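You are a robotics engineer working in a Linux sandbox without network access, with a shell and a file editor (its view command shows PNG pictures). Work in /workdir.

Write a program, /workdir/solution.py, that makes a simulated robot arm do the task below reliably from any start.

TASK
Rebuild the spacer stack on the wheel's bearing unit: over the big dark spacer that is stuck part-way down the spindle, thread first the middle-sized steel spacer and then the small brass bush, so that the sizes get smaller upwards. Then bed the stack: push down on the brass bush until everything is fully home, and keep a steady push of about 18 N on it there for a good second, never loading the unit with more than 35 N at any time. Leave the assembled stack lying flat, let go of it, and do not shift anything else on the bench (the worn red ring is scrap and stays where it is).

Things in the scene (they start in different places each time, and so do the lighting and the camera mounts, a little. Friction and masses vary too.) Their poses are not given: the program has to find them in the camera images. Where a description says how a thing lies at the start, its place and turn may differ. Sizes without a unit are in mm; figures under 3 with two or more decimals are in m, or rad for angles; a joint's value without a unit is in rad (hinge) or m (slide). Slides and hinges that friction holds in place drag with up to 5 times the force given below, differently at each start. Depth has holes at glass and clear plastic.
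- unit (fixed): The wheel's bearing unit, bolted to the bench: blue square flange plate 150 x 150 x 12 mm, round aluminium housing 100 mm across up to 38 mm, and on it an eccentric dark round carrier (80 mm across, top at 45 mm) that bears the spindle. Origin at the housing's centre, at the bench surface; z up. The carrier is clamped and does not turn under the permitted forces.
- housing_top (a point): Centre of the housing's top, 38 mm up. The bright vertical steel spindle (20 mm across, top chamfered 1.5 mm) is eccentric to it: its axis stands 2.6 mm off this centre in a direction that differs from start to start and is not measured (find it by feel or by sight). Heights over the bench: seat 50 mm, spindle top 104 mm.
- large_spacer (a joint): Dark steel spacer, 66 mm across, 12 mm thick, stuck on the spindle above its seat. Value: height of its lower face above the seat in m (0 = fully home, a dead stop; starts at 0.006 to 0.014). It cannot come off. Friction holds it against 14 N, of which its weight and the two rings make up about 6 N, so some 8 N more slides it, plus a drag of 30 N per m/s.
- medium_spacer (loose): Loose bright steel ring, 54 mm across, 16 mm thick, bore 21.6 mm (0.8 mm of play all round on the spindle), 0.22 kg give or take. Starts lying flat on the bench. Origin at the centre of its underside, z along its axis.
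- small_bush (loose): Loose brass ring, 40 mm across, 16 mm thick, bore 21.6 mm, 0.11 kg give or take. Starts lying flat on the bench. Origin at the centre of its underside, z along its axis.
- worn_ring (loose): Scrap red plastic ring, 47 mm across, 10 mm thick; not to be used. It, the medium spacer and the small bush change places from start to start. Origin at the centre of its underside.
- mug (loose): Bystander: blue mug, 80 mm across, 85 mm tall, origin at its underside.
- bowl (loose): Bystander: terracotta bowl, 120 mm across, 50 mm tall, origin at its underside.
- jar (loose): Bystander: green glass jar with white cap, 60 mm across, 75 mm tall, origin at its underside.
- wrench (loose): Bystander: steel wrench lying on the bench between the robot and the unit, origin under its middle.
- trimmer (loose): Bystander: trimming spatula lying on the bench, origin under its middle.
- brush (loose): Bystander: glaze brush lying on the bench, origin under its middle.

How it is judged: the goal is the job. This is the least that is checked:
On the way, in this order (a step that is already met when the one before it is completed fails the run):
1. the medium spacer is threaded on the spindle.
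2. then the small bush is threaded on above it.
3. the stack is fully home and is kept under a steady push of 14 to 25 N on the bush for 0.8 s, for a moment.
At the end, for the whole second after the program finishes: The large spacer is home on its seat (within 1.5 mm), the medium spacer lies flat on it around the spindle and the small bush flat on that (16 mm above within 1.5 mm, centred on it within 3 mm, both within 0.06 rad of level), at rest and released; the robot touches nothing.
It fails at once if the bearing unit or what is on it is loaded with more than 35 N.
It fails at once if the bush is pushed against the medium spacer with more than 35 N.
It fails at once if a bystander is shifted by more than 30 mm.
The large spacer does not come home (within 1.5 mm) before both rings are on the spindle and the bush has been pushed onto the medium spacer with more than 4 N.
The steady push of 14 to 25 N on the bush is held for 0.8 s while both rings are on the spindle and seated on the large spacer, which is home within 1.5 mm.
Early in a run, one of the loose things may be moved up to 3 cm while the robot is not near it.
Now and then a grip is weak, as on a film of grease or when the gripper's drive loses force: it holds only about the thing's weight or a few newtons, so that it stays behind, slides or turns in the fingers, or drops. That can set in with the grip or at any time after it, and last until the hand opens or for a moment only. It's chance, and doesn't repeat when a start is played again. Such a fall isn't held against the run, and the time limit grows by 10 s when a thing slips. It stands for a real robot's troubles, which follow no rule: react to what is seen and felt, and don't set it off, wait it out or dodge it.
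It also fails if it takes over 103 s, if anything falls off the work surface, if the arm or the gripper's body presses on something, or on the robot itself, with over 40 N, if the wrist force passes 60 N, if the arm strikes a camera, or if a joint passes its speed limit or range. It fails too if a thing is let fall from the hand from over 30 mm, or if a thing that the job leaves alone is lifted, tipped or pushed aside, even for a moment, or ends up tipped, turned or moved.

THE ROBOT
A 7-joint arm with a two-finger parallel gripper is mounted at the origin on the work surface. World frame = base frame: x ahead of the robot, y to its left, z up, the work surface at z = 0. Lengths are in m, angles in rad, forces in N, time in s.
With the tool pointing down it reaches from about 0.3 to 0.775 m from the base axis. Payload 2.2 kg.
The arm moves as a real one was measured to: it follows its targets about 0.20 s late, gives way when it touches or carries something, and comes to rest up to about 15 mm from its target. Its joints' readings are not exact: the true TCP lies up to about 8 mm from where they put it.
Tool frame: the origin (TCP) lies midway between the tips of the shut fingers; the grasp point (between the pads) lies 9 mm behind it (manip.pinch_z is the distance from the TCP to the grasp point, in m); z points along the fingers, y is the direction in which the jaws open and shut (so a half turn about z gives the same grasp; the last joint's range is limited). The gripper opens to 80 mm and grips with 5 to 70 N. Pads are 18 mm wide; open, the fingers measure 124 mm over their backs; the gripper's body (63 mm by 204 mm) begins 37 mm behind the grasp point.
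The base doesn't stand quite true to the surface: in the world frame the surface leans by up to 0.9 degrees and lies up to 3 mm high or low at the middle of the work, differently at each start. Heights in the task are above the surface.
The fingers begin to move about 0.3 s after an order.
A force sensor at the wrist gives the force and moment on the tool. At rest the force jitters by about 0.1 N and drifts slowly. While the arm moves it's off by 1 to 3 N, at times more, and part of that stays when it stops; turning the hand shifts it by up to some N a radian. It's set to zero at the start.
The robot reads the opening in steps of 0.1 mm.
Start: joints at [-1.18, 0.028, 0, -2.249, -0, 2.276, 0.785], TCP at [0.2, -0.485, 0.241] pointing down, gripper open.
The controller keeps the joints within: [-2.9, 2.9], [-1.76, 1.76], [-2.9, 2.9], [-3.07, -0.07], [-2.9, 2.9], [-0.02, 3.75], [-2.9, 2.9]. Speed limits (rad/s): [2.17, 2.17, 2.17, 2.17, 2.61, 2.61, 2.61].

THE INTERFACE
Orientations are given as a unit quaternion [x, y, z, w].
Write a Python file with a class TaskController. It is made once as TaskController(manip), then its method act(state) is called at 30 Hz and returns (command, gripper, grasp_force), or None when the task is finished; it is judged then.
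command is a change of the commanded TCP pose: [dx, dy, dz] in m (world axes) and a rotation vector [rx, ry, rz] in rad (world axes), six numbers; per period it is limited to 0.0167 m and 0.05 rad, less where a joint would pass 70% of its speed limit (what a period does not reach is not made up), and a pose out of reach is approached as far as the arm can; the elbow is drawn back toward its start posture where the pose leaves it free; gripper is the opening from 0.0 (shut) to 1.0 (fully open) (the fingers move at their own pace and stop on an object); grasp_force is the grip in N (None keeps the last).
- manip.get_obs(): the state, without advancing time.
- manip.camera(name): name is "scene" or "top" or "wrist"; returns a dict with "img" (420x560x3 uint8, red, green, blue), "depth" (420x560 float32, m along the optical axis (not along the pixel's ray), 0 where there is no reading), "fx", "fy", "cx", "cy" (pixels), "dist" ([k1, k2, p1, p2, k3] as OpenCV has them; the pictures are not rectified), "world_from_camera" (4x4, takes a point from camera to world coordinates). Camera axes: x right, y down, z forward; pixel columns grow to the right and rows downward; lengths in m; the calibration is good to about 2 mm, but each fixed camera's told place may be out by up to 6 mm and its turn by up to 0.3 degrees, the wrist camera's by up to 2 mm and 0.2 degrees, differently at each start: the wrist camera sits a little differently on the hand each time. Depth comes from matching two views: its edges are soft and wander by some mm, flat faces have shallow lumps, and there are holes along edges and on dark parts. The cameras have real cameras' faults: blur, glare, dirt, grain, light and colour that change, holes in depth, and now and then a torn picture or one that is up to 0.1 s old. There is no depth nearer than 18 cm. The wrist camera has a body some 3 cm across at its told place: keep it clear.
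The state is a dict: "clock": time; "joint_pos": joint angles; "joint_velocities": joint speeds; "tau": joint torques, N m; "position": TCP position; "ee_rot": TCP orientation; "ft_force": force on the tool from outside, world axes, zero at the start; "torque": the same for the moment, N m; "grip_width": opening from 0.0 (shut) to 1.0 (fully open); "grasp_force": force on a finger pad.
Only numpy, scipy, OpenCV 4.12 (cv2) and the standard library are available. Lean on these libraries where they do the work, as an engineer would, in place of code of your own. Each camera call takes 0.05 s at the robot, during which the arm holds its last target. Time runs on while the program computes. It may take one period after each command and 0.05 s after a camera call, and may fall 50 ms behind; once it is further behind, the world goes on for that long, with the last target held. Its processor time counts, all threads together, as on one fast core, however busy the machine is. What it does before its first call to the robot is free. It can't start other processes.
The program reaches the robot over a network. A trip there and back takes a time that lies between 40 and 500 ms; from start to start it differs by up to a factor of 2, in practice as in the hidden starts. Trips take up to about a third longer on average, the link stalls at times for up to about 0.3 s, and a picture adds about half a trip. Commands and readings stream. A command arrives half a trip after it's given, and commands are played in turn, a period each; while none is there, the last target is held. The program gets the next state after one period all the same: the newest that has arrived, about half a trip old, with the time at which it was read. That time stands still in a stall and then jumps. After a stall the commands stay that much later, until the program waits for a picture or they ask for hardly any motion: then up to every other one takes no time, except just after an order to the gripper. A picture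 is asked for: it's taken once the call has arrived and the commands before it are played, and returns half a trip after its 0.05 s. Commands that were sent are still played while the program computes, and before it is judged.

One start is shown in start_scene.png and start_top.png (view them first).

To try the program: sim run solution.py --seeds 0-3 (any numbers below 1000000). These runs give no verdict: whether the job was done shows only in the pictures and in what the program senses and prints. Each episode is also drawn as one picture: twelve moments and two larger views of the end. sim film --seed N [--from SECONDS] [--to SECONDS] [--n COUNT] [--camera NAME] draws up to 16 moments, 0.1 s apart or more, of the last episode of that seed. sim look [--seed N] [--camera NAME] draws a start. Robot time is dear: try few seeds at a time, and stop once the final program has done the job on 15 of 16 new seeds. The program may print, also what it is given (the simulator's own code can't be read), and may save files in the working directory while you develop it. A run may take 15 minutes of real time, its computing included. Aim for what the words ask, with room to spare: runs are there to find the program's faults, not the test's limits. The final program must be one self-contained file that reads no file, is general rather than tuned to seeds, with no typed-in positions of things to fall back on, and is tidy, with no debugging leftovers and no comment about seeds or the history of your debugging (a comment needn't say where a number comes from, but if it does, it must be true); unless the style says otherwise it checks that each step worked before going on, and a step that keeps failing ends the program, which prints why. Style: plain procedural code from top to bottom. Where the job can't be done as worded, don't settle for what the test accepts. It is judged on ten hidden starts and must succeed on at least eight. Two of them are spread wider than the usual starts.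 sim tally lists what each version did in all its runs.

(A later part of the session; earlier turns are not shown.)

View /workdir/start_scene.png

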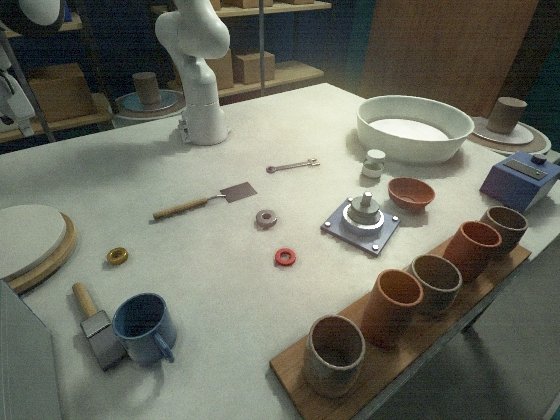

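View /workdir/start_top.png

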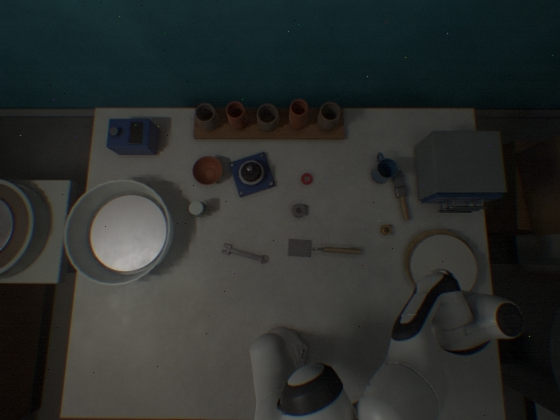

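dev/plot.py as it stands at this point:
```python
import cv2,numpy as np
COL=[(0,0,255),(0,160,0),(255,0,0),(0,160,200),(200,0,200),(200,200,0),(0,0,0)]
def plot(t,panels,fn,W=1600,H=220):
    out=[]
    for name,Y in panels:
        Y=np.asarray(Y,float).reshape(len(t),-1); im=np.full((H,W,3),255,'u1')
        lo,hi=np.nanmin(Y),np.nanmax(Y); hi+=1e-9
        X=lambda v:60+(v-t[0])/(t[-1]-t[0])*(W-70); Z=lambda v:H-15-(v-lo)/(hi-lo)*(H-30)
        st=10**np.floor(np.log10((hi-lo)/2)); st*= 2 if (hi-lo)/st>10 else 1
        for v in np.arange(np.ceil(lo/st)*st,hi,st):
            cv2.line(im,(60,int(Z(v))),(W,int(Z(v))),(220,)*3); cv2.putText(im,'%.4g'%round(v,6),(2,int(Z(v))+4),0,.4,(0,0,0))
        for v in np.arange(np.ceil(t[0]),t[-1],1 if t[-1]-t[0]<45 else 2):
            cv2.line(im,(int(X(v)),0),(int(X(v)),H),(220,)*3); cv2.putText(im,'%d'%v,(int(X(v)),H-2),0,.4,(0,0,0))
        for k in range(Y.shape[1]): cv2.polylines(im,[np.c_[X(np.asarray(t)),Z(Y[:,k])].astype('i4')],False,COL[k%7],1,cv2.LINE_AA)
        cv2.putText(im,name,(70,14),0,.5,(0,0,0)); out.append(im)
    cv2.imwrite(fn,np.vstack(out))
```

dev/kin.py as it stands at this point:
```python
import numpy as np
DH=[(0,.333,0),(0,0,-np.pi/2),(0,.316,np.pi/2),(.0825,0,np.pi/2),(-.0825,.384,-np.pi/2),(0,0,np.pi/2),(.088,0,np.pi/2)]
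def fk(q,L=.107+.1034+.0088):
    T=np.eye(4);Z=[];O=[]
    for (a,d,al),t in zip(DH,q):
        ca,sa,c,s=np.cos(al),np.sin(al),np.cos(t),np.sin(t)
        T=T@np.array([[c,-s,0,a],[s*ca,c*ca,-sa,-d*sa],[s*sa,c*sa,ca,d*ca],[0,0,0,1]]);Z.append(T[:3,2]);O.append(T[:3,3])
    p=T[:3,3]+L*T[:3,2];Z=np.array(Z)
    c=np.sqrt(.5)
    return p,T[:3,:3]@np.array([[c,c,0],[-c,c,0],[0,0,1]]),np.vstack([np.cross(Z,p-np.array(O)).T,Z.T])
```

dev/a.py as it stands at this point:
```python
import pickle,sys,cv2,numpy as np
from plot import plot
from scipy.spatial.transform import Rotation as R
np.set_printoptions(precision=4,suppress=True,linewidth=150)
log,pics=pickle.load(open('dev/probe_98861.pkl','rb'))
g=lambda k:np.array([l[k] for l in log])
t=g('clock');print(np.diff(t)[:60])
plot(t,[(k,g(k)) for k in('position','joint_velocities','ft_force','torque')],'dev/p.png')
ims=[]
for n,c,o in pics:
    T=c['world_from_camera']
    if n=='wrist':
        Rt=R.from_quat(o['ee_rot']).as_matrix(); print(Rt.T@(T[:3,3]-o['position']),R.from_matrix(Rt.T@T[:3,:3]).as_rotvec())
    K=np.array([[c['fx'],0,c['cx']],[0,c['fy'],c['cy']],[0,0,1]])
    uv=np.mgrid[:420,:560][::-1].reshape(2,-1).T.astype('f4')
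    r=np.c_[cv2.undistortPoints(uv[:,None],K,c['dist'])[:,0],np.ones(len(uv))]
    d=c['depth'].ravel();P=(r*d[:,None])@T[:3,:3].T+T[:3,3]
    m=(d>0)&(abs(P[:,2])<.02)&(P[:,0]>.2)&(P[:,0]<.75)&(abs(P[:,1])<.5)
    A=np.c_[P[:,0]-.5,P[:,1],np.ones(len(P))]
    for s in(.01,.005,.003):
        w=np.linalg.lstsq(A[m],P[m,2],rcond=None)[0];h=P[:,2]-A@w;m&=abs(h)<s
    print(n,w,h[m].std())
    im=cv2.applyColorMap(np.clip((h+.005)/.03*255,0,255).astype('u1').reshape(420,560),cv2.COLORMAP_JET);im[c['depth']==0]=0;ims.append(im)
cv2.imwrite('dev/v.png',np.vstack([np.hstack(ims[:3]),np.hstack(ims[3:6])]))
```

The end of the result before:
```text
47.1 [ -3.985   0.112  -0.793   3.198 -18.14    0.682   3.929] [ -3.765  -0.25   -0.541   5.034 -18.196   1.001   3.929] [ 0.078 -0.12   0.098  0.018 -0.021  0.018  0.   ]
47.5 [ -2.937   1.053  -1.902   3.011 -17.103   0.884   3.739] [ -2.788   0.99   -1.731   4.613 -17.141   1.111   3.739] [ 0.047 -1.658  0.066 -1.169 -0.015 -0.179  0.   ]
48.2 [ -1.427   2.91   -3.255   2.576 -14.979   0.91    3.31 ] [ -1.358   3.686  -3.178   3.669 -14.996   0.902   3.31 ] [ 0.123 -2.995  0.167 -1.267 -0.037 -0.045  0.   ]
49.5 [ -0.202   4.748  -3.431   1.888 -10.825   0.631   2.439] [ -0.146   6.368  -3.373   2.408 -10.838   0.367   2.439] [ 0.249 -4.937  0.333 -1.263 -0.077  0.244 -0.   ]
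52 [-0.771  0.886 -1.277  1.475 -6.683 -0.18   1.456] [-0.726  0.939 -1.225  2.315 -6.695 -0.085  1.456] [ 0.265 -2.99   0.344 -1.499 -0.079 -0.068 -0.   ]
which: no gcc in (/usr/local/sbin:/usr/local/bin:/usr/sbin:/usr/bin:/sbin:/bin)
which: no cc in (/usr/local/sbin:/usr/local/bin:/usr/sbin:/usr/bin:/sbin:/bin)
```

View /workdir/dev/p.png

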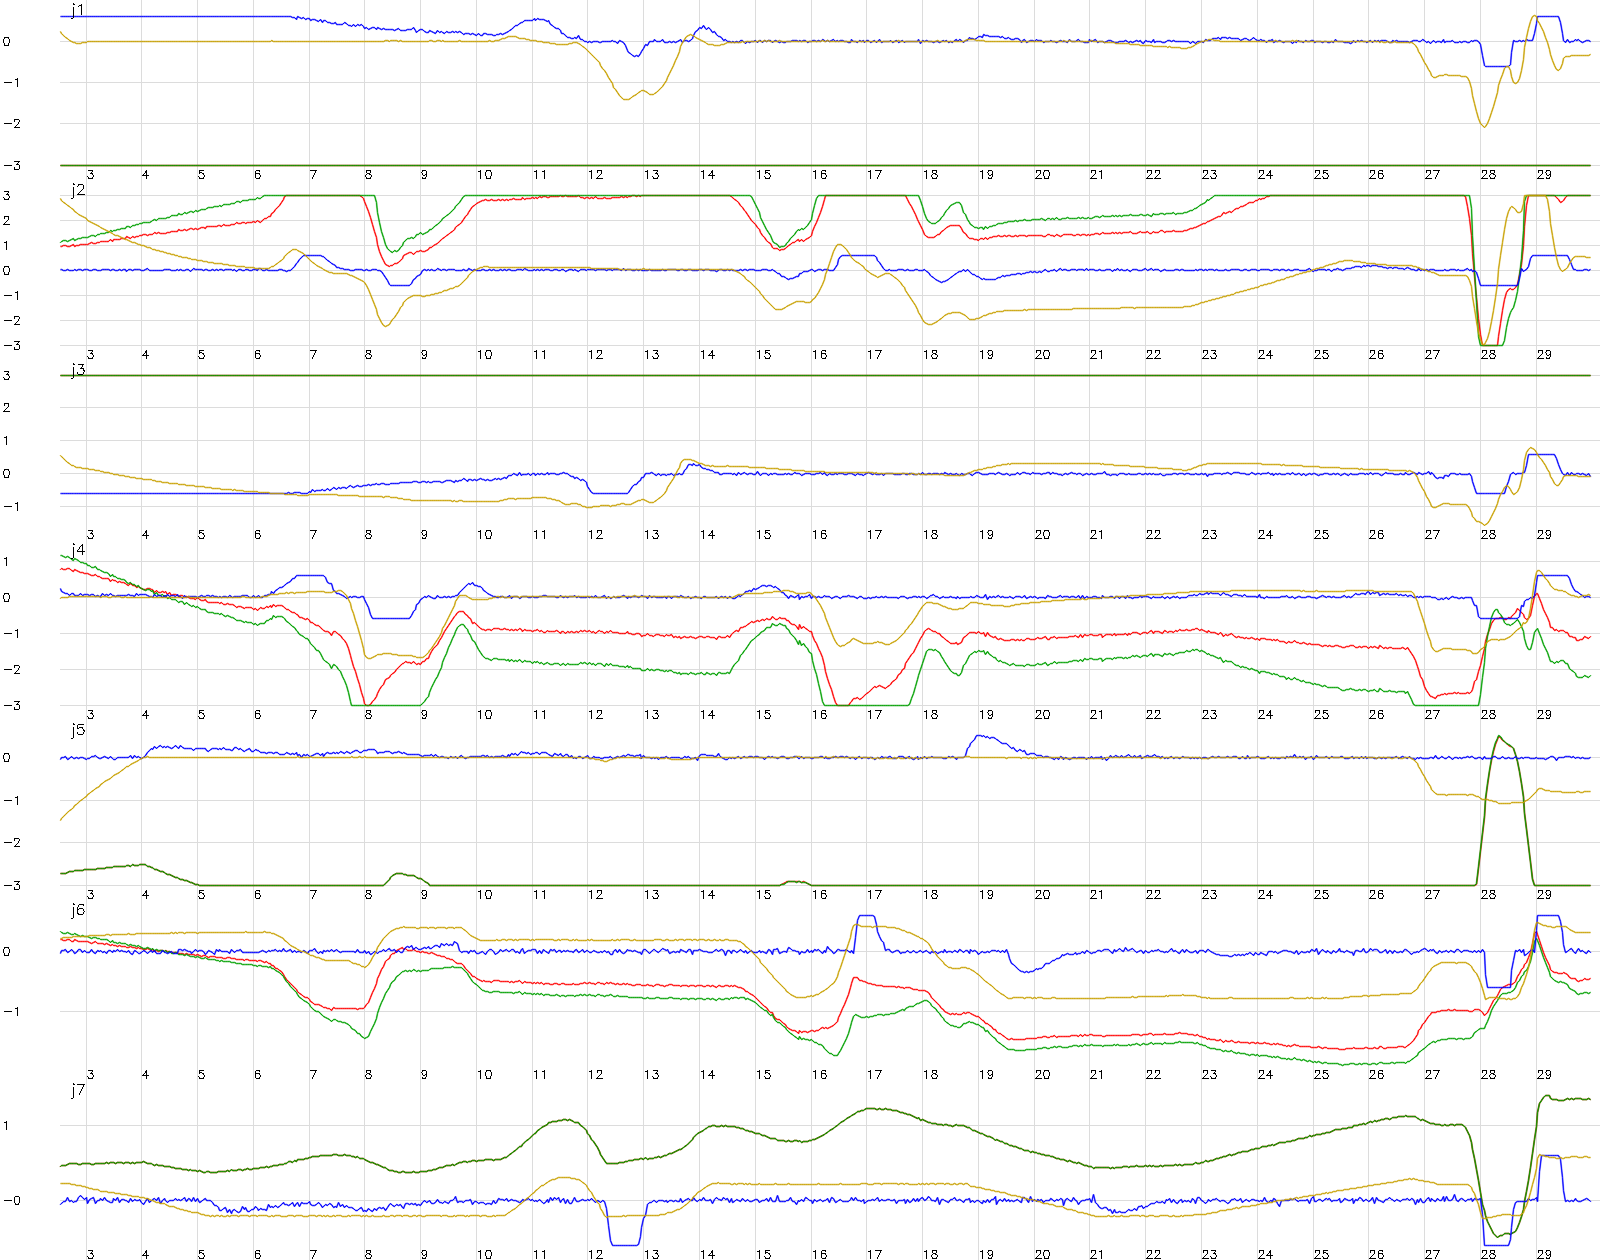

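```bash
cd /workdir; cat > dev/a5.py <<'E'
import pickle,sys,cv2,numpy as np
from plot import plot
from kin import fk
from scipy.spatial.transform import Rotation as R
np.set_printoptions(precision=3,suppress=True,linewidth=150)
log,pics=pickle.load(open('dev/probe2.pkl','rb'))
g=lambda k:np.array([l[k] for l in log])
t=g('clock');q=g('joint_pos');v=g('joint_velocities');tau=g('tau')
idx=np.where((t>10)&(t<28))[0];best=None
for lag in (2,3,4,5,6,7,8):
  for L in (.107,.2192):
    A=[];b=[]
    for i in idx:
        l=log[i];c=log[i-lag];J=fk(q[i])[2];Jf=fk(q[i],L)[2]
        e=np.linalg.pinv(J)@np.r_[c['cp']-l['position'],(R.from_quat(c['cr'])*R.from_quat(l['ee_rot']).inv()).as_rotvec()]
        for k,j in enumerate((1,3,5)):
            row=np.zeros(22);row[k]=e[j];row[3]=(Jf[:3].T@Jf[:3]@e)[j];row[4]=(Jf[3:].T@Jf[3:]@e)[j]
            row[5+k]=-v[i,j];row[8]=-(Jf[:3].T@Jf[:3]@v[i])[j];row[9]=-(Jf[3:].T@Jf[3:]@v[i])[j]
            row[10+4*k:14+4*k]=np.r_[1,(q[i]-q[idx[0]])[[1,3,5]]];A.append(row);b.append(tau[i,j])
    A=np.array(A);w=np.linalg.lstsq(A,b,rcond=None)[0];print(lag,L,np.std(A@w-b).round(4),w[:10])
E
python3 dev/a5.py
```

```text
2 0.107 0.126 [ 16.715  20.844  23.841 305.669   7.786  10.184  12.161   5.068  44.226  -1.51 ]
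2 0.2192 0.1365 [ 25.723  18.045  23.921 276.824   4.736  14.42   13.533   4.97   28.982  -1.56 ]
3 0.107 0.1002 [ 21.084  21.899  24.799 321.127   7.745  10.52   10.721   4.774  43.895  -1.181]
3 0.2192 0.1121 [ 30.443  19.236  25.093 291.993   4.278  14.669  12.041   4.624  29.532  -1.329]
4 0.107 0.0723 [ 25.209  22.935  25.497 338.731   8.43   10.369   9.088   4.282  42.274  -0.621]
4 0.2192 0.0872 [ 35.064  20.376  26.015 308.382   4.357  14.402  10.308   4.06   28.709  -0.824]
5 0.107 0.0437 [ 28.63   23.889  25.864 358.918   9.965   9.62    7.252   3.583  39.095   0.18 ]
5 0.2192 0.065 [ 39.174  21.376  26.629 326.068   5.044  13.503   8.327   3.275  26.241  -0.029]
6 0.107 0.0214 [ 30.932  24.693  25.868 381.791  12.363   8.254   5.276   2.697  34.055   1.196]
6 0.2192 0.0531 [ 42.389  22.152  26.918 344.83    6.309  11.934   6.176   2.287  21.878   1.035]
7 0.107 0.032 [ 31.988  25.275  25.563 406.017  15.341   6.404   3.226   1.662  26.534   2.361]
7 0.2192 0.0595 [ 44.57   22.639  26.946 363.116   7.859   9.788   3.951   1.142  15.143   2.316]
8 0.107 0.0586 [ 31.945  25.592  25.034 429.836  18.534   4.31    1.223   0.523  15.961   3.622]
8 0.2192 0.0787 [ 45.806  22.815  26.799 379.216   9.373   7.26    1.818  -0.112   5.678   3.776]
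```

```bash
cd /workdir; cat > dev/sur.py <<'E'
import numpy as np
from kin import fk
from scipy.spatial.transform import Rotation as R
Kq=np.array([40,30,50,25,35,25,10.]);Kd=np.array([4,6,5,5,3,2,1.]);Kx=np.array([400]*3+[15.]*3);Dx=np.array([37]*3+[2.]*3)
class Arm:
    def __init__(s,q,lag=6,f=(.6,.75,.55,.85,.9,.58,.4),b=(0,0,0,0,0,0,0)):
        s.q=np.array(q,float);s.qt=s.q.copy();s.v=np.zeros(7);s.p,s.r,_=fk(s.q);s.buf=[s.qt]*lag;s.f=np.array(f);s.b=np.array(b,float);s.lam=np.zeros(7);s.F=np.zeros(3)
    def step(s,c):
        s.p=s.p+c[:3];s.r=R.from_rotvec(c[3:]).as_matrix()@s.r
        for it in range(2):
            p,r,J=fk(s.qt);Ji=np.linalg.pinv(J);n=np.zeros(7);n[2]=-s.qt[2]*.025*(it==0)
            s.qt=s.qt+Ji@np.r_[s.p-p,R.from_matrix(s.r@r.T).as_rotvec()]+n-Ji@J@n
        s.buf.append(s.qt);qt=s.buf.pop(0);J=fk(s.q,.107)[2];Jt=fk(s.q)[2]
        K=np.diag(Kq)+J.T@(Kx[:,None]*J);D=np.diag(Kd)+J.T@(Dx[:,None]*J);M=np.diag([.3,.5,.3,.3,.1,.1,.08])+3.5*J[:3].T@J[:3];h=1/90
        for k in range(3):
            A=M/h+D+h*K;rhs=M@s.v/h+K@(qt-s.q)+s.b+Jt[:3].T@s.F;v=s.v.copy()
            for it in range(5):
                for j in range(7):
                    x=rhs[j]-A[j]@v+A[j,j]*v[j];v[j]=np.sign(x)*max(abs(x)-s.f[j],0)/A[j,j]
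            s.v=v;s.q=s.q+h*v
        return fk(s.q)
if __name__=='__main__':
    import pickle;from plot import plot
    log,_=pickle.load(open('dev/probe2.pkl','rb'));log=log[:1400]
    g=lambda k:np.array([l[k] for l in log]);a=Arm(log[0]['joint_pos'],5,b=(0,0.15,0,-.45,0,0,0));P=[];Rr=[]
    for l in log:
        p,r,_=a.step(np.r_[l['cp']-a.p,R.from_matrix(R.from_quat(l['cr']).as_matrix()@a.r.T).as_rotvec()]);P.append(p);Rr.append(r)
    P=np.array(P);t=g('clock');D=R.from_rotvec([np.pi,0,0]).inv();m=t>2;r1=(R.from_matrix(Rr)*D).as_rotvec();r0=(R.from_quat(g('ee_rot'))*D).as_rotvec()
    plot(t[m],[('xyz'[k],1e3*(np.c_[g('position')[m,k],P[m,k]]-[.5,0,.15][k]).clip(-.015,.015)) for k in range(3)]+[('r',np.c_[r0[m,k],r1[m,k]]) for k in range(3)],'dev/p.png',H=180)
E
python3 dev/sur.py
```

View /workdir/dev/p.png

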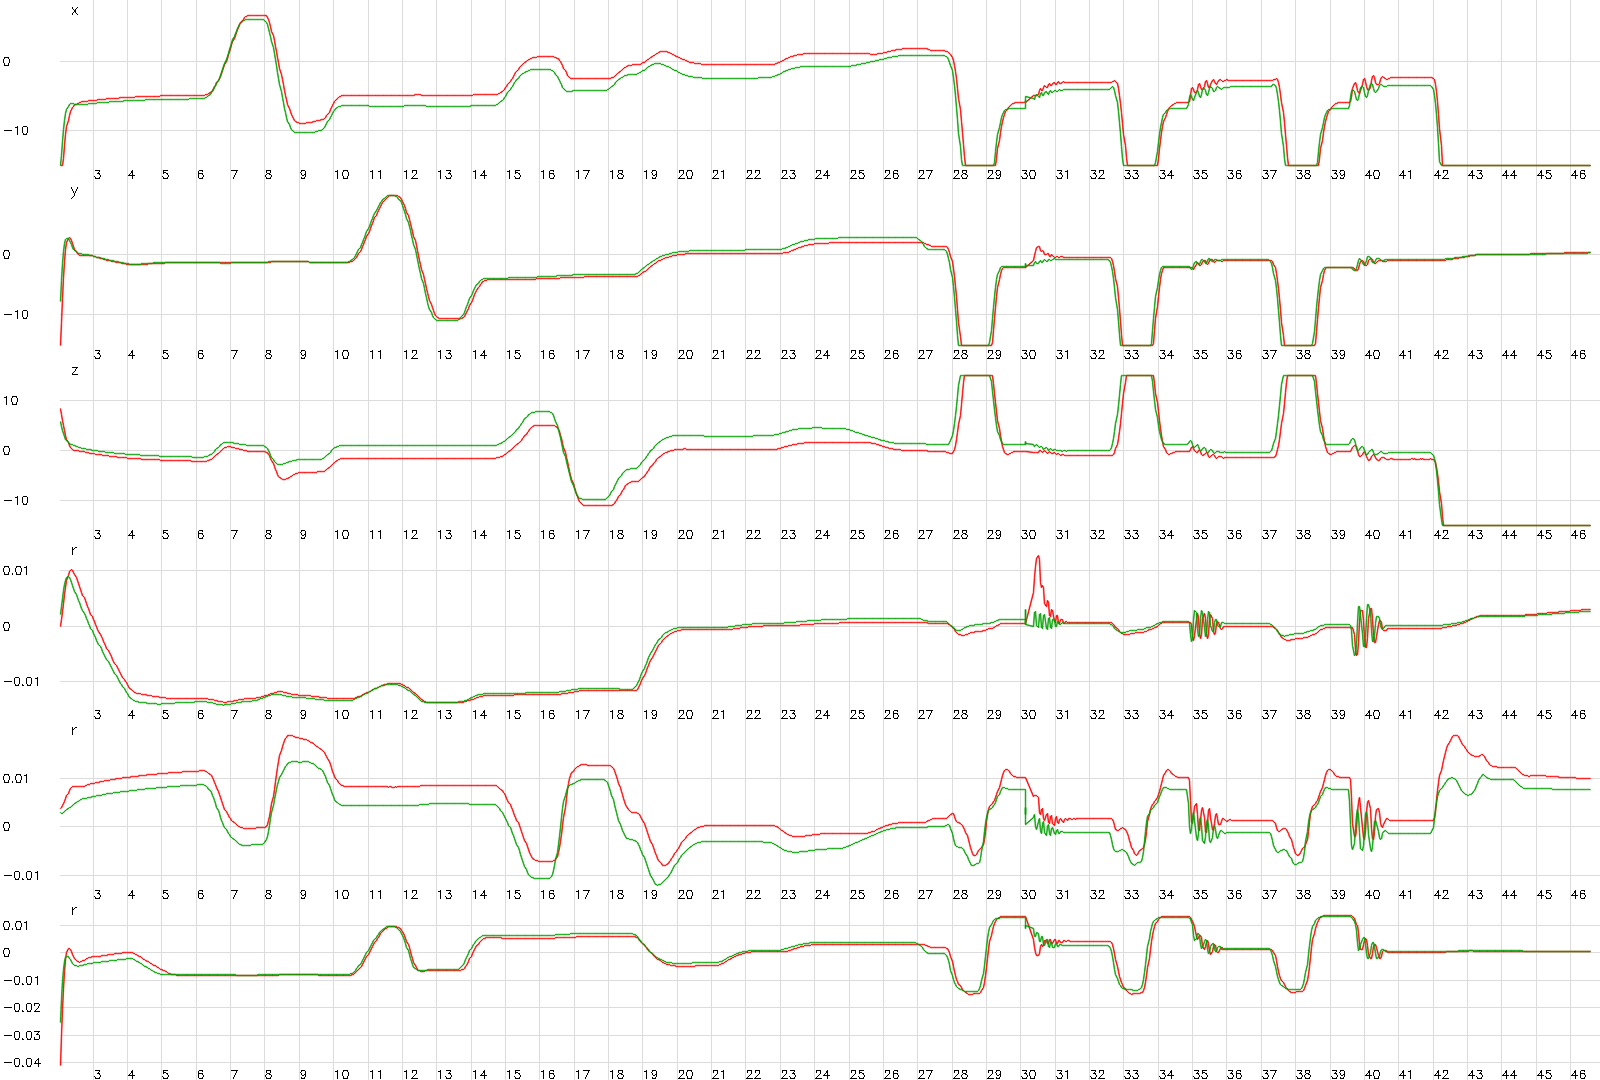

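```bash
cd /workdir; cat > dev/tune.py <<'E'
import numpy as np,sys,itertools
from sur import *
from multiprocessing import Pool
from plot import plot
F=np.array([.6,.75,.55,.85,.9,.58,.4]);DOWN=np.diag([1.,-1,-1])
def ik(p):
    q=np.array([0,.1,0,-2.2,0,2.3,.785])
    for i in range(20):
        a,r,J=fk(q);q=q+np.linalg.pinv(J)@np.r_[p-a,R.from_matrix(DOWN@r.T).as_rotvec()]
    return q
def sim(par,seed):
    al,e0,g,gr,v0=par
    rg=np.random.default_rng(seed);P=np.array([rg.uniform(.42,.66),rg.uniform(0,.2),.12]);lag=rg.integers(3,10)
    a=Arm(ik(P+[0,-.2,.05]),lag,F*rg.uniform(.9,1.1,7),np.array([0,.4,0,-.35,0,0,0])+rg.normal(0,.07,7)*[0,1,0,1,0,.3,0]);a.F=np.array([0,0,-rg.uniform(-.4,.4)])
    ref=[a.p.copy()]
    def seg(p,T,sm=1):
        p0=ref[-1]
        for u in np.linspace(0,1,int(T*30)+1)[1:]: ref.append(p0+(p-p0)*(u*u*(3-2*u) if sm else u))
    seg(P+[-.05,0,0],1.5);seg(ref[-1],1);seg(P,.8);n0=len(ref);seg(P,1.2);n1=len(ref);seg(P-[0,0,.024],2.5,0)
    I=np.zeros(6);off=np.zeros(6);p,r,J=fk(a.q);ex=ref[0].copy();out=[];L=lag+rg.integers(-1,2)
    for k in range(1,len(ref)):
        ex+=(ref[max(0,k-L)]-ex)/5.5
        e=np.r_[ex-p,R.from_matrix(DOWN@r.T).as_rotvec()];Ji=np.linalg.pinv(J);v=np.r_[ref[k]-ref[k-1],0,0,0]*30
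        Jf=fk(a.q,.107)[2];K=np.diag(Kq)+Jf.T@(Kx[:,None]*Jf)
        s=np.clip(Ji@v/v0+Ji@e/e0,-1,1)
        if np.linalg.norm(ref[k]-ex)<.01: I+=np.array([g]*3+[gr]*3)*e/30
        off=J@np.linalg.solve(K,al*F*s-[0,.4,0,-.35,0,0,0])+I
        p,r,J=a.step(np.r_[ref[k]+off[:3]-a.p,R.from_matrix(R.from_rotvec(off[3:]).as_matrix()@DOWN@a.r.T).as_rotvec()]);out.append(np.r_[p-P,e[3:]])
    out=np.array(out);d=np.linalg.norm(out[:,:2],axis=1)*1e3
    return out,(d[n0+22],d[n1],d[n1+10:].max(),d[n1+10:].mean(),abs(out[n1:,3:5]).max()*1e3)
def ev(par): 
    r=np.array([sim(par,s)[1] for s in range(8)]);return par,r.mean(0).round(2),r.max(0).round(2)
if __name__=='__main__':
    ps=[(0,1,1.5,0,1),(0,1,1.5,1,1)]+list(itertools.product((.8,1.),(.002,.005,.012),(.6,1.3),(0,.5),(.004,.015)))
    for x in sorted(Pool(4).map(ev,ps),key=lambda x:x[1][2]):print(*x)
E
OMP_NUM_THREADS=1 python3 dev/tune.py
```

```text
(1.0, 0.005, 1.3, 0, 0.004) [0.84 0.45 0.5  0.29 2.36] [1.5  0.9  0.66 0.48 3.84]
(1.0, 0.005, 1.3, 0.5, 0.004) [0.81 0.42 0.57 0.39 2.14] [1.48 1.05 0.75 0.57 3.85]
(1.0, 0.002, 0.6, 0, 0.004) [0.74 0.54 0.6  0.34 1.96] [1.41 0.96 1.34 0.73 4.  ]
(1.0, 0.005, 0.6, 0, 0.004) [0.84 0.49 0.62 0.45 2.35] [1.66 0.76 0.77 0.69 3.79]
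(1.0, 0.005, 1.3, 0, 0.015) [0.76 0.4  0.62 0.37 2.37] [1.29 0.97 0.97 0.64 4.13]
(1.0, 0.005, 1.3, 0.5, 0.015) [0.76 0.34 0.62 0.39 2.06] [1.49 0.86 0.92 0.64 3.48]
(1.0, 0.002, 1.3, 0, 0.004) [0.81 0.59 0.65 0.38 1.5 ] [1.45 1.11 1.38 0.74 3.92]
(1.0, 0.002, 0.6, 0.5, 0.004) [0.67 0.56 0.69 0.4  1.63] [1.42 1.04 1.16 0.61 3.75]
(1.0, 0.002, 1.3, 0.5, 0.004) [0.74 0.62 0.71 0.41 1.46] [1.41 1.12 1.37 0.73 3.59]
(1.0, 0.005, 0.6, 0.5, 0.004) [0.77 0.48 0.71 0.54 2.16] [1.57 0.75 0.98 0.76 3.87]
(1.0, 0.005, 0.6, 0.5, 0.015) [0.8  0.43 0.71 0.51 2.03] [1.66 0.8  1.28 0.92 3.53]
(1.0, 0.005, 0.6, 0, 0.015) [0.81 0.43 0.72 0.48 2.41] [1.6  0.93 1.34 0.89 4.06]
(1.0, 0.002, 0.6, 0.5, 0.015) [0.91 0.48 0.81 0.44 2.3 ] [1.75 0.96 1.32 0.74 4.22]
(1.0, 0.012, 1.3, 0, 0.004) [1.36 0.85 0.84 0.49 3.86] [2.22 1.54 1.1  0.63 6.02]
(1.0, 0.002, 1.3, 0, 0.015) [1.08 0.71 0.87 0.46 2.3 ] [1.89 1.18 1.41 0.78 3.54]
(1.0, 0.002, 1.3, 0.5, 0.015) [1.03 0.62 0.88 0.49 2.12] [1.72 1.07 1.44 0.82 3.39]
(1.0, 0.002, 0.6, 0, 0.015) [0.96 0.68 0.89 0.47 2.17] [1.73 1.45 1.48 0.66 3.97]
(1.0, 0.012, 1.3, 0, 0.015) [0.93 0.72 0.99 0.59 3.97] [1.64 1.31 1.43 0.81 4.91]
(0.8, 0.002, 1.3, 0, 0.004) [0.65 0.48 1.02 0.73 3.82] [1.25 1.11 1.47 0.97 6.72]
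(1.0, 0.012, 1.3, 0.5, 0.004) [1.38 0.85 1.09 0.65 3.72] [2.19 1.54 1.37 1.   5.56]
(0.8, 0.002, 1.3, 0, 0.015) [0.78 0.5  1.11 0.77 3.72] [1.32 0.75 1.91 1.11 5.49]
(1.0, 0.012, 0.6, 0, 0.015) [1.12 0.98 1.15 0.87 3.9 ] [1.91 1.37 1.55 1.06 5.1 ]
(1.0, 0.012, 1.3, 0.5, 0.015) [0.91 0.72 1.17 0.77 4.13] [1.62 1.4  1.66 1.07 4.72]
(0.8, 0.002, 0.6, 0, 0.004) [0.66 0.54 1.19 0.89 3.88] [1.25 1.01 1.42 1.09 6.46]
(1.0, 0.012, 0.6, 0, 0.004) [1.34 1.07 1.19 0.8  4.01] [2.16 1.58 1.65 1.   6.32]
(0.8, 0.002, 1.3, 0.5, 0.004) [0.68 0.51 1.2  0.75 3.93] [1.15 1.04 1.94 1.   5.54]
(0.8, 0.002, 1.3, 0.5, 0.015) [0.88 0.51 1.22 0.78 3.93] [1.45 0.98 2.09 1.05 5.34]
(0.8, 0.005, 1.3, 0, 0.004) [0.84 0.47 1.25 0.87 3.51] [1.54 0.67 1.87 1.17 4.94]
(0.8, 0.002, 0.6, 0, 0.015) [0.69 0.46 1.29 0.93 4.01] [1.38 0.84 1.87 1.11 6.08]
(0.8, 0.005, 1.3, 0, 0.015) [0.74 0.46 1.3  0.9  3.39] [1.43 0.71 2.02 1.19 4.56]
(0.8, 0.002, 0.6, 0.5, 0.004) [0.7  0.68 1.35 0.91 4.09] [1.06 1.14 1.75 1.14 6.8 ]
(1.0, 0.012, 0.6, 0.5, 0.015) [1.1  0.96 1.36 1.06 4.28] [1.82 1.46 1.65 1.19 5.01]
(0.8, 0.002, 0.6, 0.5, 0.015) [0.87 0.62 1.37 0.94 3.91] [1.39 1.02 1.86 1.18 5.61]
(0.8, 0.005, 1.3, 0.5, 0.015) [0.83 0.52 1.4  0.94 3.51] [1.41 0.76 1.91 1.26 4.76]
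(0.8, 0.005, 0.6, 0, 0.004) [0.79 0.57 1.42 1.16 3.51] [1.44 0.86 1.75 1.29 5.19]
(1.0, 0.012, 0.6, 0.5, 0.004) [1.33 1.08 1.42 1.   3.85] [2.12 1.49 1.72 1.15 5.75]
(0.8, 0.005, 1.3, 0.5, 0.004) [0.86 0.51 1.44 0.9  3.61] [1.61 0.8  1.89 1.22 4.74]
(0.8, 0.005, 0.6, 0, 0.015) [0.88 0.57 1.47 1.18 3.47] [1.58 0.86 1.88 1.33 4.56]
(0.8, 0.012, 1.3, 0, 0.004) [1.31 0.87 1.51 0.94 5.29] [2.   1.74 2.07 1.25 6.64]
(0.8, 0.012, 1.3, 0, 0.015) [0.86 0.8  1.55 1.   5.37] [1.83 1.52 2.03 1.31 6.6 ]
(0.8, 0.005, 0.6, 0.5, 0.015) [0.97 0.65 1.61 1.24 3.53] [1.5  1.12 1.96 1.41 4.78]
(0.8, 0.005, 0.6, 0.5, 0.004) [0.88 0.68 1.65 1.23 3.6 ] [1.49 1.07 1.9  1.39 4.64]
(0.8, 0.012, 1.3, 0.5, 0.015) [0.91 0.83 1.73 1.04 4.95] [2.01 1.65 2.27 1.38 6.  ]
(0.8, 0.012, 1.3, 0.5, 0.004) [1.31 0.94 1.8  1.   5.  ] [2.01 1.83 2.26 1.33 6.36]
(0.8, 0.012, 0.6, 0, 0.004) [1.13 0.93 1.81 1.38 5.39] [1.91 1.47 2.   1.64 6.91]
(0.8, 0.012, 0.6, 0, 0.015) [0.95 0.89 1.81 1.43 5.54] [1.77 1.64 2.23 1.71 6.88]
(0, 1, 1.5, 1, 1) [ 3.1   1.27  1.82  1.   15.  ] [ 5.56  2.7   2.32  1.26 17.15]
(0, 1, 1.5, 0, 1) [ 3.14  1.49  1.84  1.17 12.72] [ 5.12  2.52  4.19  2.12 14.4 ]
(0.8, 0.012, 0.6, 0.5, 0.015) [1.03 1.02 2.05 1.53 4.94] [1.88 1.75 2.47 1.84 5.95]
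(0.8, 0.012, 0.6, 0.5, 0.004) [1.11 1.04 2.11 1.48 5.01] [1.83 1.5  2.48 1.79 6.56]
```

```bash
cd /workdir; mkdir -p dev/data; cat > dev/probe3.py <<'E'
import numpy as np, pickle, time
from scipy.spatial.transform import Rotation as R
class TaskController:
    def __init__(s, manip):
        s.m=manip; s.g=s.run(); s.pics=[]
    def act(s, st):
        s.st=st
        try: return next(s.g)
        except StopIteration:
            pickle.dump(([],s.pics),open('/workdir/dev/data/survey_%d.pkl'%(time.time()*1000),'wb')); return None
    def pic(s,n):
        c=s.m.camera(n); s.pics.append((n,c,s.m.get_obs()))
    def run(s):
        for n in ('scene','top'): s.pic(n)
        u=np.linspace(0,1,61); u=u*u*(3-2*u)
        for k in np.diff(u): yield (np.array([.35,.37,.11,0,0,1.18])*k,1.0,None)
        for k in range(15): yield (np.zeros(6),1.0,None)
        s.pic('wrist')
E
sim run dev/probe3.py --seeds 2-9 | grep ran; python3 - <<'E'
import pickle,glob,cv2,numpy as np
a=[pickle.load(open(f,'rb'))[1][2][1]['img'][...,::-1] for f in sorted(glob.glob('dev/data/survey*'))];a.append(a[0]*0)
cv2.imwrite('dev/v.png',np.vstack([np.hstack(a[i:i+3]) for i in(0,3,6)]))
E
```

View /workdir/dev/v.png

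```text
seed 2: ran (4.39 s)
seed 3: ran (4.32 s)
seed 4: ran (4.33 s)
seed 5: ran (4.58 s)
seed 6: ran (4.62 s)
seed 7: ran (4.56 s)
seed 8: ran (4.5 s)
seed 9: ran (4.47 s)
```

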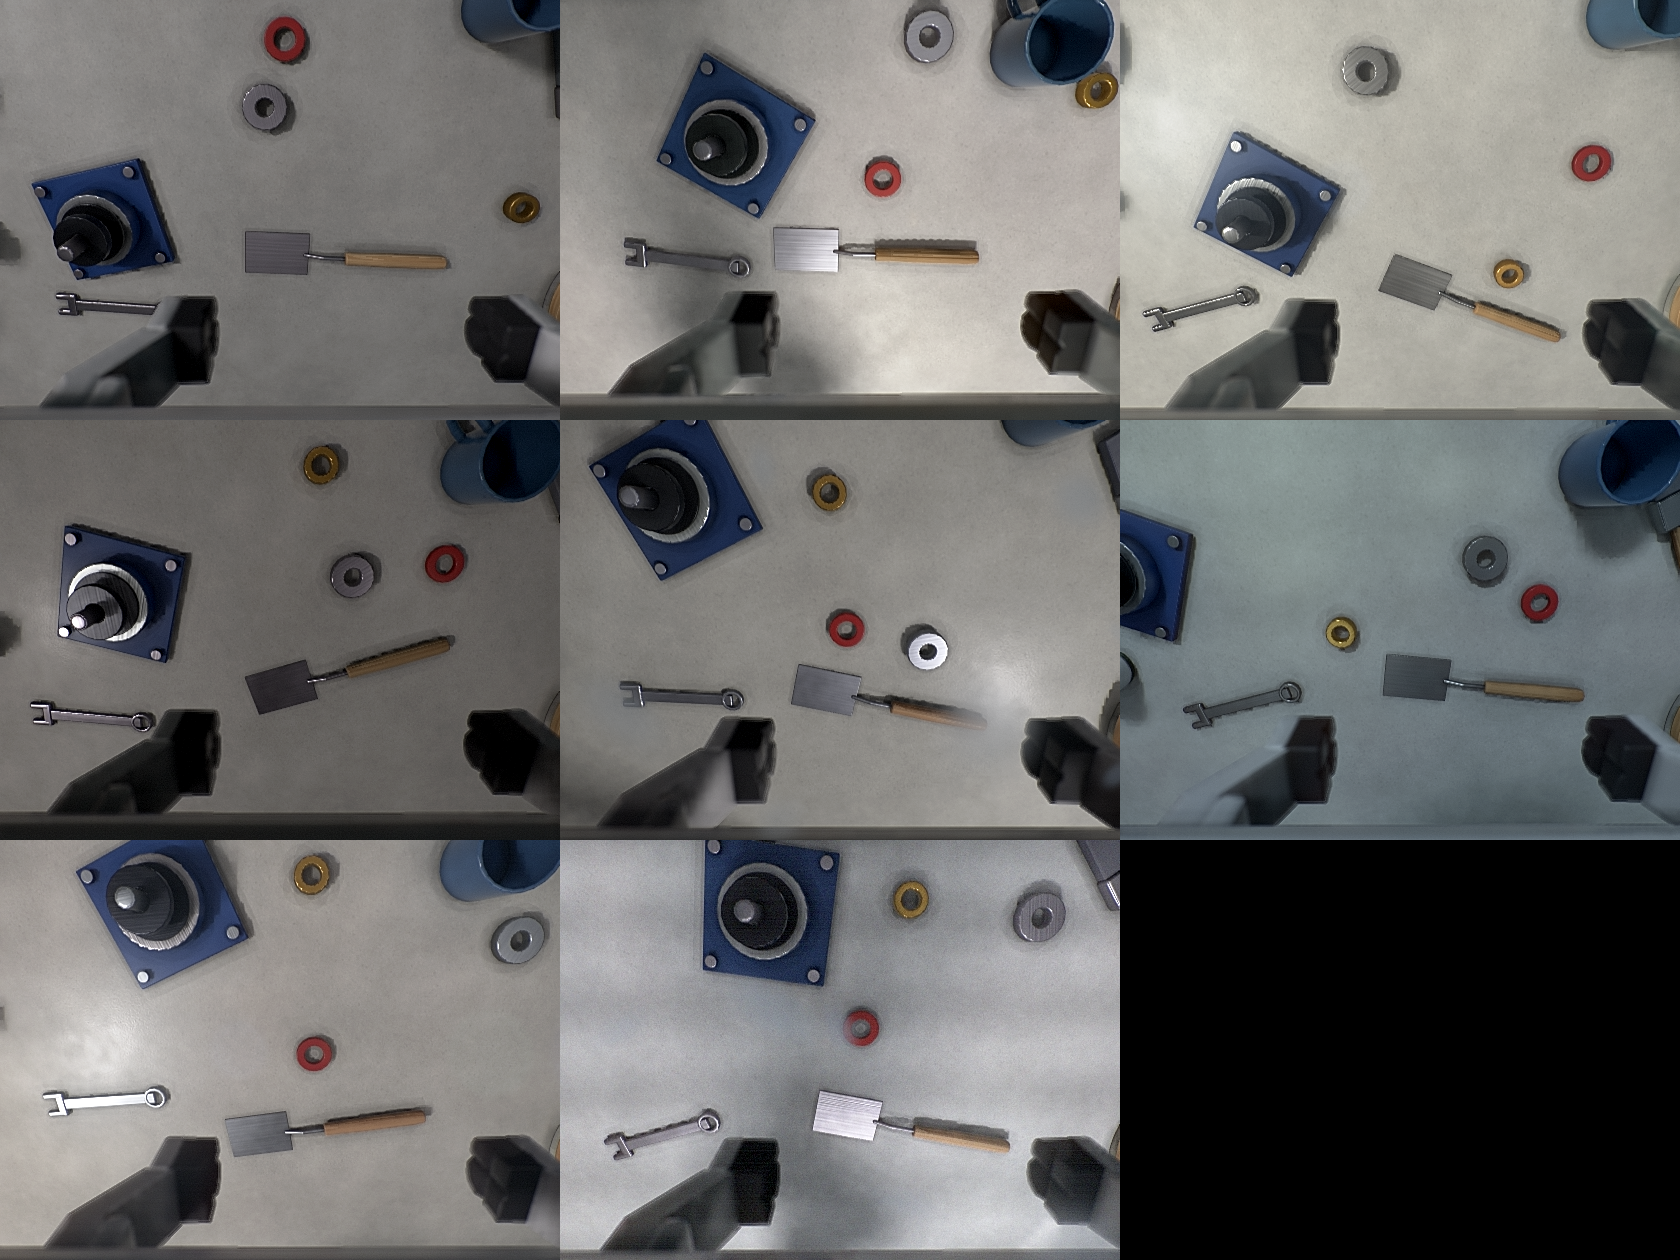

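```bash
cd /workdir; cat > dev/part_a.py <<'E'
"""Thread the steel spacer and the brass bush on the spindle, then bed the stack.

Every step that takes robot time is a generator that yields one command per period.
Lengths are in m, forces in N, angles in rad.
"""
from collections import deque, namedtuple
from types import SimpleNamespace

import cv2
import numpy as np
from scipy.spatial.transform import Rotation

cv2.setNumThreads(1)

# ---------------------------------------------------------------- the parts

Ring = namedtuple("Ring", "name radius weight brass")
SPACER = Ring("steel spacer", 0.027, 2.2, False)
BUSH = Ring("brass bush", 0.020, 1.1, True)
THICKNESS = 0.016
BORE_RADIUS = 0.0108
FLANGE_TOP = 0.012
SPINDLE_TOP = 0.104
SPINDLE_RADIUS = 0.010
LARGE_RADIUS = 0.033
LARGE_TOP_HOME = 0.062

# ---------------------------------------------------------------- the robot

DT = 1 / 30
UP = np.array([0.0, 0.0, 1.0])
MAX_OPENING = 0.080
# Link parameters (a, d, alpha) of the arm, and its flange-to-TCP distance.
LINKS = [(0, 0.333, 0), (0, 0, -np.pi / 2), (0, 0.316, np.pi / 2), (0.0825, 0, np.pi / 2),
         (-0.0825, 0.384, -np.pi / 2), (0, 0, np.pi / 2), (0.088, 0, np.pi / 2)]
FLANGE, TOOL = 0.107, 0.1122
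# A model of how the arm gives way, matched to its logged motion: springs in the joints
# and at the flange, dry friction in the joints and a small standing torque.
JOINT_STIFFNESS = np.diag([40.0, 30, 50, 25, 35, 25, 10])
FLANGE_STIFFNESS = np.diag([400.0, 400, 400, 15, 15, 15])
JOINT_FRICTION = np.array([0.6, 0.75, 0.55, 0.85, 0.9, 0.58, 0.4])
JOINT_BIAS = np.array([0, 0.4, 0, -0.35, 0, 0, 0])
LINK_DELAY = 6  # periods from a command to its first effect on the readings
ARM_LAG = 5.5   # periods


class Failure(Exception):
    """A step did not work; the text says why."""


# ---------------------------------------------------------------- pictures

def read_picture(shot):
    """Add to a camera shot its 3-D points, the bench plane and each pixel's height over it."""
    pic = SimpleNamespace(img=shot["img"], dist=np.asarray(shot["dist"], float),
                          pose=np.asarray(shot["world_from_camera"], float))
    pic.matrix = np.array([[shot["fx"], 0, shot["cx"]], [0, shot["fy"], shot["cy"]], [0, 0, 1]])
    pic.depth = shot["depth"]
    return pic


def add_heights(pic):
    rows, cols = pic.depth.shape
    pixels = np.mgrid[:rows, :cols][::-1].reshape(2, -1).T.astype(np.float32)
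    rays = cv2.undistortPoints(pixels[:, None], pic.matrix, pic.dist).reshape(rows, cols, 2)
    local = np.dstack([rays, np.ones((rows, cols))]) * pic.depth[..., None]
    pic.points = local @ pic.pose[:3, :3].T + pic.pose[:3, 3]
    pic.valid = pic.depth > 0
    x, y, z = pic.points[::3, ::3][pic.valid[::3, ::3]].T
    near = (np.abs(z) < 0.03) & (np.hypot(x, y) < 0.9)
    if near.sum() < 300:
        raise Failure("the bench is not in the picture")
    basis, z = np.c_[x, y, np.ones_like(x)][near], z[near]
    pic.plane = np.array([0, 0, np.percentile(z, 35)])
    for band in (0.009, 0.006, 0.004, 0.003, 0.002):
        flat = np.abs(z - basis @ pic.plane) < band
        pic.plane = np.linalg.lstsq(basis[flat], z[flat], rcond=None)[0]
    pic.normal = np.r_[-pic.plane[:2], 1] / np.linalg.norm(np.r_[pic.plane[:2], 1])
    pic.height = (pic.points[..., 2] - bench_z(pic, pic.points)).astype(np.float32)
    # Colours are balanced so that the bench is a neutral grey of value 1.
    bench_colour = np.median(pic.img[pic.valid & (np.abs(pic.height) < 0.003)][::7], axis=0)
    pic.colour = (pic.img / np.maximum(bench_colour, 1)).astype(np.float32)
    return pic


def bench_z(pic, points):
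    return points[..., :2] @ pic.plane[:2] + pic.plane[2]


def project(pic, points):
    """Pixel coordinates of an array of world points."""
    local = (points - pic.pose[:3, 3]) @ pic.pose[:3, :3]
    x, y = (local[..., k] / np.maximum(local[..., 2], 1e-3) for k in (0, 1))
    k1, k2, p1, p2, k3 = pic.dist
    r2 = np.minimum(x * x + y * y, 1.6)
    gain = 1 + r2 * (k1 + r2 * (k2 + r2 * k3))
    u = x * gain + 2 * p1 * x * y + p2 * (r2 + 2 * x * x)
    v = y * gain + 2 * p2 * x * y + p1 * (r2 + 2 * y * y)
    return (np.stack([u, v], -1) * np.diag(pic.matrix)[:2] + pic.matrix[:2, 2]).astype(np.float32)


def sample(image, pixels, interpolation=cv2.INTER_LINEAR):
    return cv2.remap(image, pixels, None, interpolation)


def plan_view(pic, centre, reach, level, cell):
    """The picture redrawn on a square grid that lies `level` above the bench."""
    steps = np.arange(-reach, reach + cell / 2, cell)
    xy = np.stack(np.meshgrid(centre[0] + steps, centre[1] + steps, indexing="ij"), -1)
    points = np.dstack([xy, bench_z(pic, xy) + level])
    pixels = project(pic, points)
    valid = sample(pic.valid.astype(np.float32), pixels, cv2.INTER_NEAREST)
    return points, valid, sample(pic.height, pixels, cv2.INTER_NEAREST), sample(pic.colour, pixels)


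def band_mean(values, weights, inner, outer, cell):
    """Weighted mean over an annulus about every cell, and the mean weight there."""
    n = int(outer / cell) + 1
    radii = np.hypot(*np.mgrid[-n:n + 1, -n:n + 1]) * cell
    kernel = ((radii >= inner) & (radii <= outer)).astype(np.float32)
    kernel /= kernel.sum()
    total, cover = (cv2.filter2D(a.astype(np.float32), -1, kernel, borderType=cv2.BORDER_CONSTANT)
                    for a in (values * weights, weights))
    return total / np.maximum(cover, 0.3), cover


def has_colour_of(ring, colour):
    red, green, blue = np.moveaxis(colour, -1, 0)
    warmth = (red - blue) / (red + blue + 0.05)
    if ring.brass:
        return (warmth > 0.17) & (green - blue > 0.42 * (red - blue))
    return np.abs(warmth) < 0.15


def find_ring(pic, ring, centre, reach, level=THICKNESS):
    """Best match for a flat ring: (score up to 1, centre of its top face)."""
    cell = 0.002 if reach > 0.1 else 0.001
    points, valid, height, colour = plan_view(pic, centre, reach + 0.04, level, cell)
    at_level = np.clip(1.6 - np.abs(height - level) / 0.005, 0, 1)
    face = (BORE_RADIUS + 0.002, ring.radius - 0.002, cell)
    score = band_mean(at_level, valid, *face)[0]
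    score -= band_mean(at_level, valid, ring.radius + 0.003, ring.radius + 0.010, cell)[0]
    score -= 0.4 * band_mean(at_level, valid, 0, 0.006, cell)[0]
    score -= 0.7 * (1 - band_mean(has_colour_of(ring, colour), np.ones_like(valid), *face)[0])
    score = cv2.GaussianBlur(score, (0, 0), 0.0015 / cell)
    score[np.abs(points[..., :2] - centre[:2]).max(-1) > reach] = -1
    best = np.unravel_index(np.argmax(score), score.shape)
    return float(score[best]), points[best]


def find_unit(pic, centre, reach):
    """Best match for the blue flange round a tall middle: (score up to 1, its centre)."""
    cell = 0.004
    points, valid, height, colour = plan_view(pic, centre, reach, FLANGE_TOP, cell)
    blue = colour[..., 2] > 1.3 * colour[..., 0] + 0.02
    plate = blue & (np.abs(height - FLANGE_TOP) < 0.007)
    score = band_mean(plate, valid, 0.054, 0.072, cell)[0]
    score += 0.3 * band_mean(height > 0.028, valid, 0, 0.045, cell)[0] - 0.3
    score -= band_mean(plate, valid, 0, 0.045, cell)[0]
    score -= band_mean(plate, valid, 0.085, 0.110, cell)[0] * 0.5
    best = np.unravel_index(np.argmax(score), score.shape)
    return float(score[best]), points[best]

E
cat > dev/t1.py <<'E'
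import pickle,glob,time
from part_a import *
np.set_printoptions(precision=3,suppress=True,linewidth=150)
C=np.array([.5,-.05])
for f in sorted(glob.glob('dev/data/survey*')):
    print(f)
    for n,c,o in pickle.load(open(f,'rb'))[1]:
        t=time.time();p=add_heights(read_picture(c));t1=time.time()
        print('  %5s'%n,*['%.2f %s'%(s,x[:2]) for s,x in (find_ring(p,SPACER,C,.42),find_ring(p,BUSH,C,.42),find_unit(p,C,.5))],'%.2f %.2f'%(t1-t,time.time()-t1))
E
python3 dev/t1.py
```

```text
dev/data/survey_1799220214102.pkl
  scene 0.91 [ 0.6  -0.07] 0.87 [ 0.462 -0.4  ] 0.50 [0.452 0.158] 0.03 0.17
    top 0.69 [ 0.594 -0.072] 0.38 [ 0.456 -0.404] 0.60 [0.452 0.158] 0.03 0.16
  wrist 0.95 [ 0.604 -0.074] 0.95 [ 0.472 -0.408] 0.71 [0.452 0.154] 0.03 0.17
dev/data/survey_1799220214147.pkl
  scene 0.95 [ 0.666 -0.19 ] 0.92 [ 0.604 -0.388] 0.66 [0.548 0.054] 0.03 0.16
    top 0.57 [ 0.664 -0.182] 0.40 [ 0.6  -0.38] 0.84 [0.56 0.05] 0.03 0.17
  wrist 0.96 [ 0.68  -0.194] 0.91 [ 0.618 -0.392] 0.91 [0.564 0.046] 0.03 0.17
dev/data/survey_1799220214155.pkl
  scene 0.87 [ 0.636 -0.044] 0.83 [ 0.354 -0.254] 0.03 [0.452 0.118] 0.03 0.17
    top 0.66 [ 0.642 -0.048] 0.48 [ 0.36  -0.258] 0.84 [0.48  0.102] 0.02 0.17
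  wrist 0.97 [ 0.646 -0.054] 0.92 [ 0.378 -0.24 ] 0.79 [0.472 0.094] 0.03 0.16
dev/data/survey_1799220214474.pkl
  scene 0.88 [ 0.518 -0.164] 0.86 [ 0.664 -0.14 ] 0.52 [0.508 0.13 ] 0.03 0.15
    top 0.70 [ 0.51 -0.16] 0.25 [ 0.658 -0.132] 0.84 [0.516 0.13 ] 0.02 0.16
  wrist 0.97 [ 0.544 -0.182] 0.92 [ 0.672 -0.14 ] 0.68 [0.516 0.126] 0.03 0.16
dev/data/survey_1799220220302.pkl
  scene 0.87 [ 0.426 -0.204] 0.88 [ 0.642 -0.08 ] 0.59 [0.636 0.11 ] 0.02 0.16
    top 0.75 [ 0.416 -0.206] 0.29 [0.904 0.118] 0.77 [0.64  0.102] 0.02 0.16
  wrist 0.96 [ 0.446 -0.204] 0.89 [ 0.644 -0.082] 0.84 [0.644 0.106] 0.03 0.17
dev/data/survey_1799220220536.pkl
  scene 0.93 [ 0.556 -0.188] 0.48 [ 0.446 -0.014] 0.51 [0.552 0.274] 0.03 0.16
    top 0.63 [ 0.554 -0.19 ] 0.19 [ 0.44  -0.012] 0.83 [0.56 0.27] 0.03 0.16
  wrist 0.96 [ 0.566 -0.194] 0.92 [ 0.474 -0.014] 0.89 [0.556 0.266] 0.03 0.16
dev/data/survey_1799220220793.pkl
  scene 0.97 [ 0.606 -0.384] 0.65 [ 0.672 -0.124] 0.29 [0.632 0.062] 0.03 0.16
    top 0.61 [ 0.61  -0.382] 0.21 [ 0.676 -0.12 ] 0.85 [0.66 0.05] 0.02 0.17
  wrist 0.97 [ 0.608 -0.372] 0.92 [ 0.682 -0.13 ] 0.87 [0.656 0.05 ] 0.03 0.17
dev/data/survey_1799220220886.pkl
  scene 0.96 [ 0.628 -0.318] 0.92 [ 0.652 -0.172] 0.60 [ 0.636 -0.002] 0.03 0.17
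    top 0.54 [ 0.618 -0.316] 0.23 [ 0.642 -0.168] 0.89 [ 0.636 -0.006] 0.03 0.16
  wrist 0.97 [ 0.634 -0.322] 0.91 [ 0.656 -0.174] 0.94 [ 0.644 -0.006] 0.03 0.17
```

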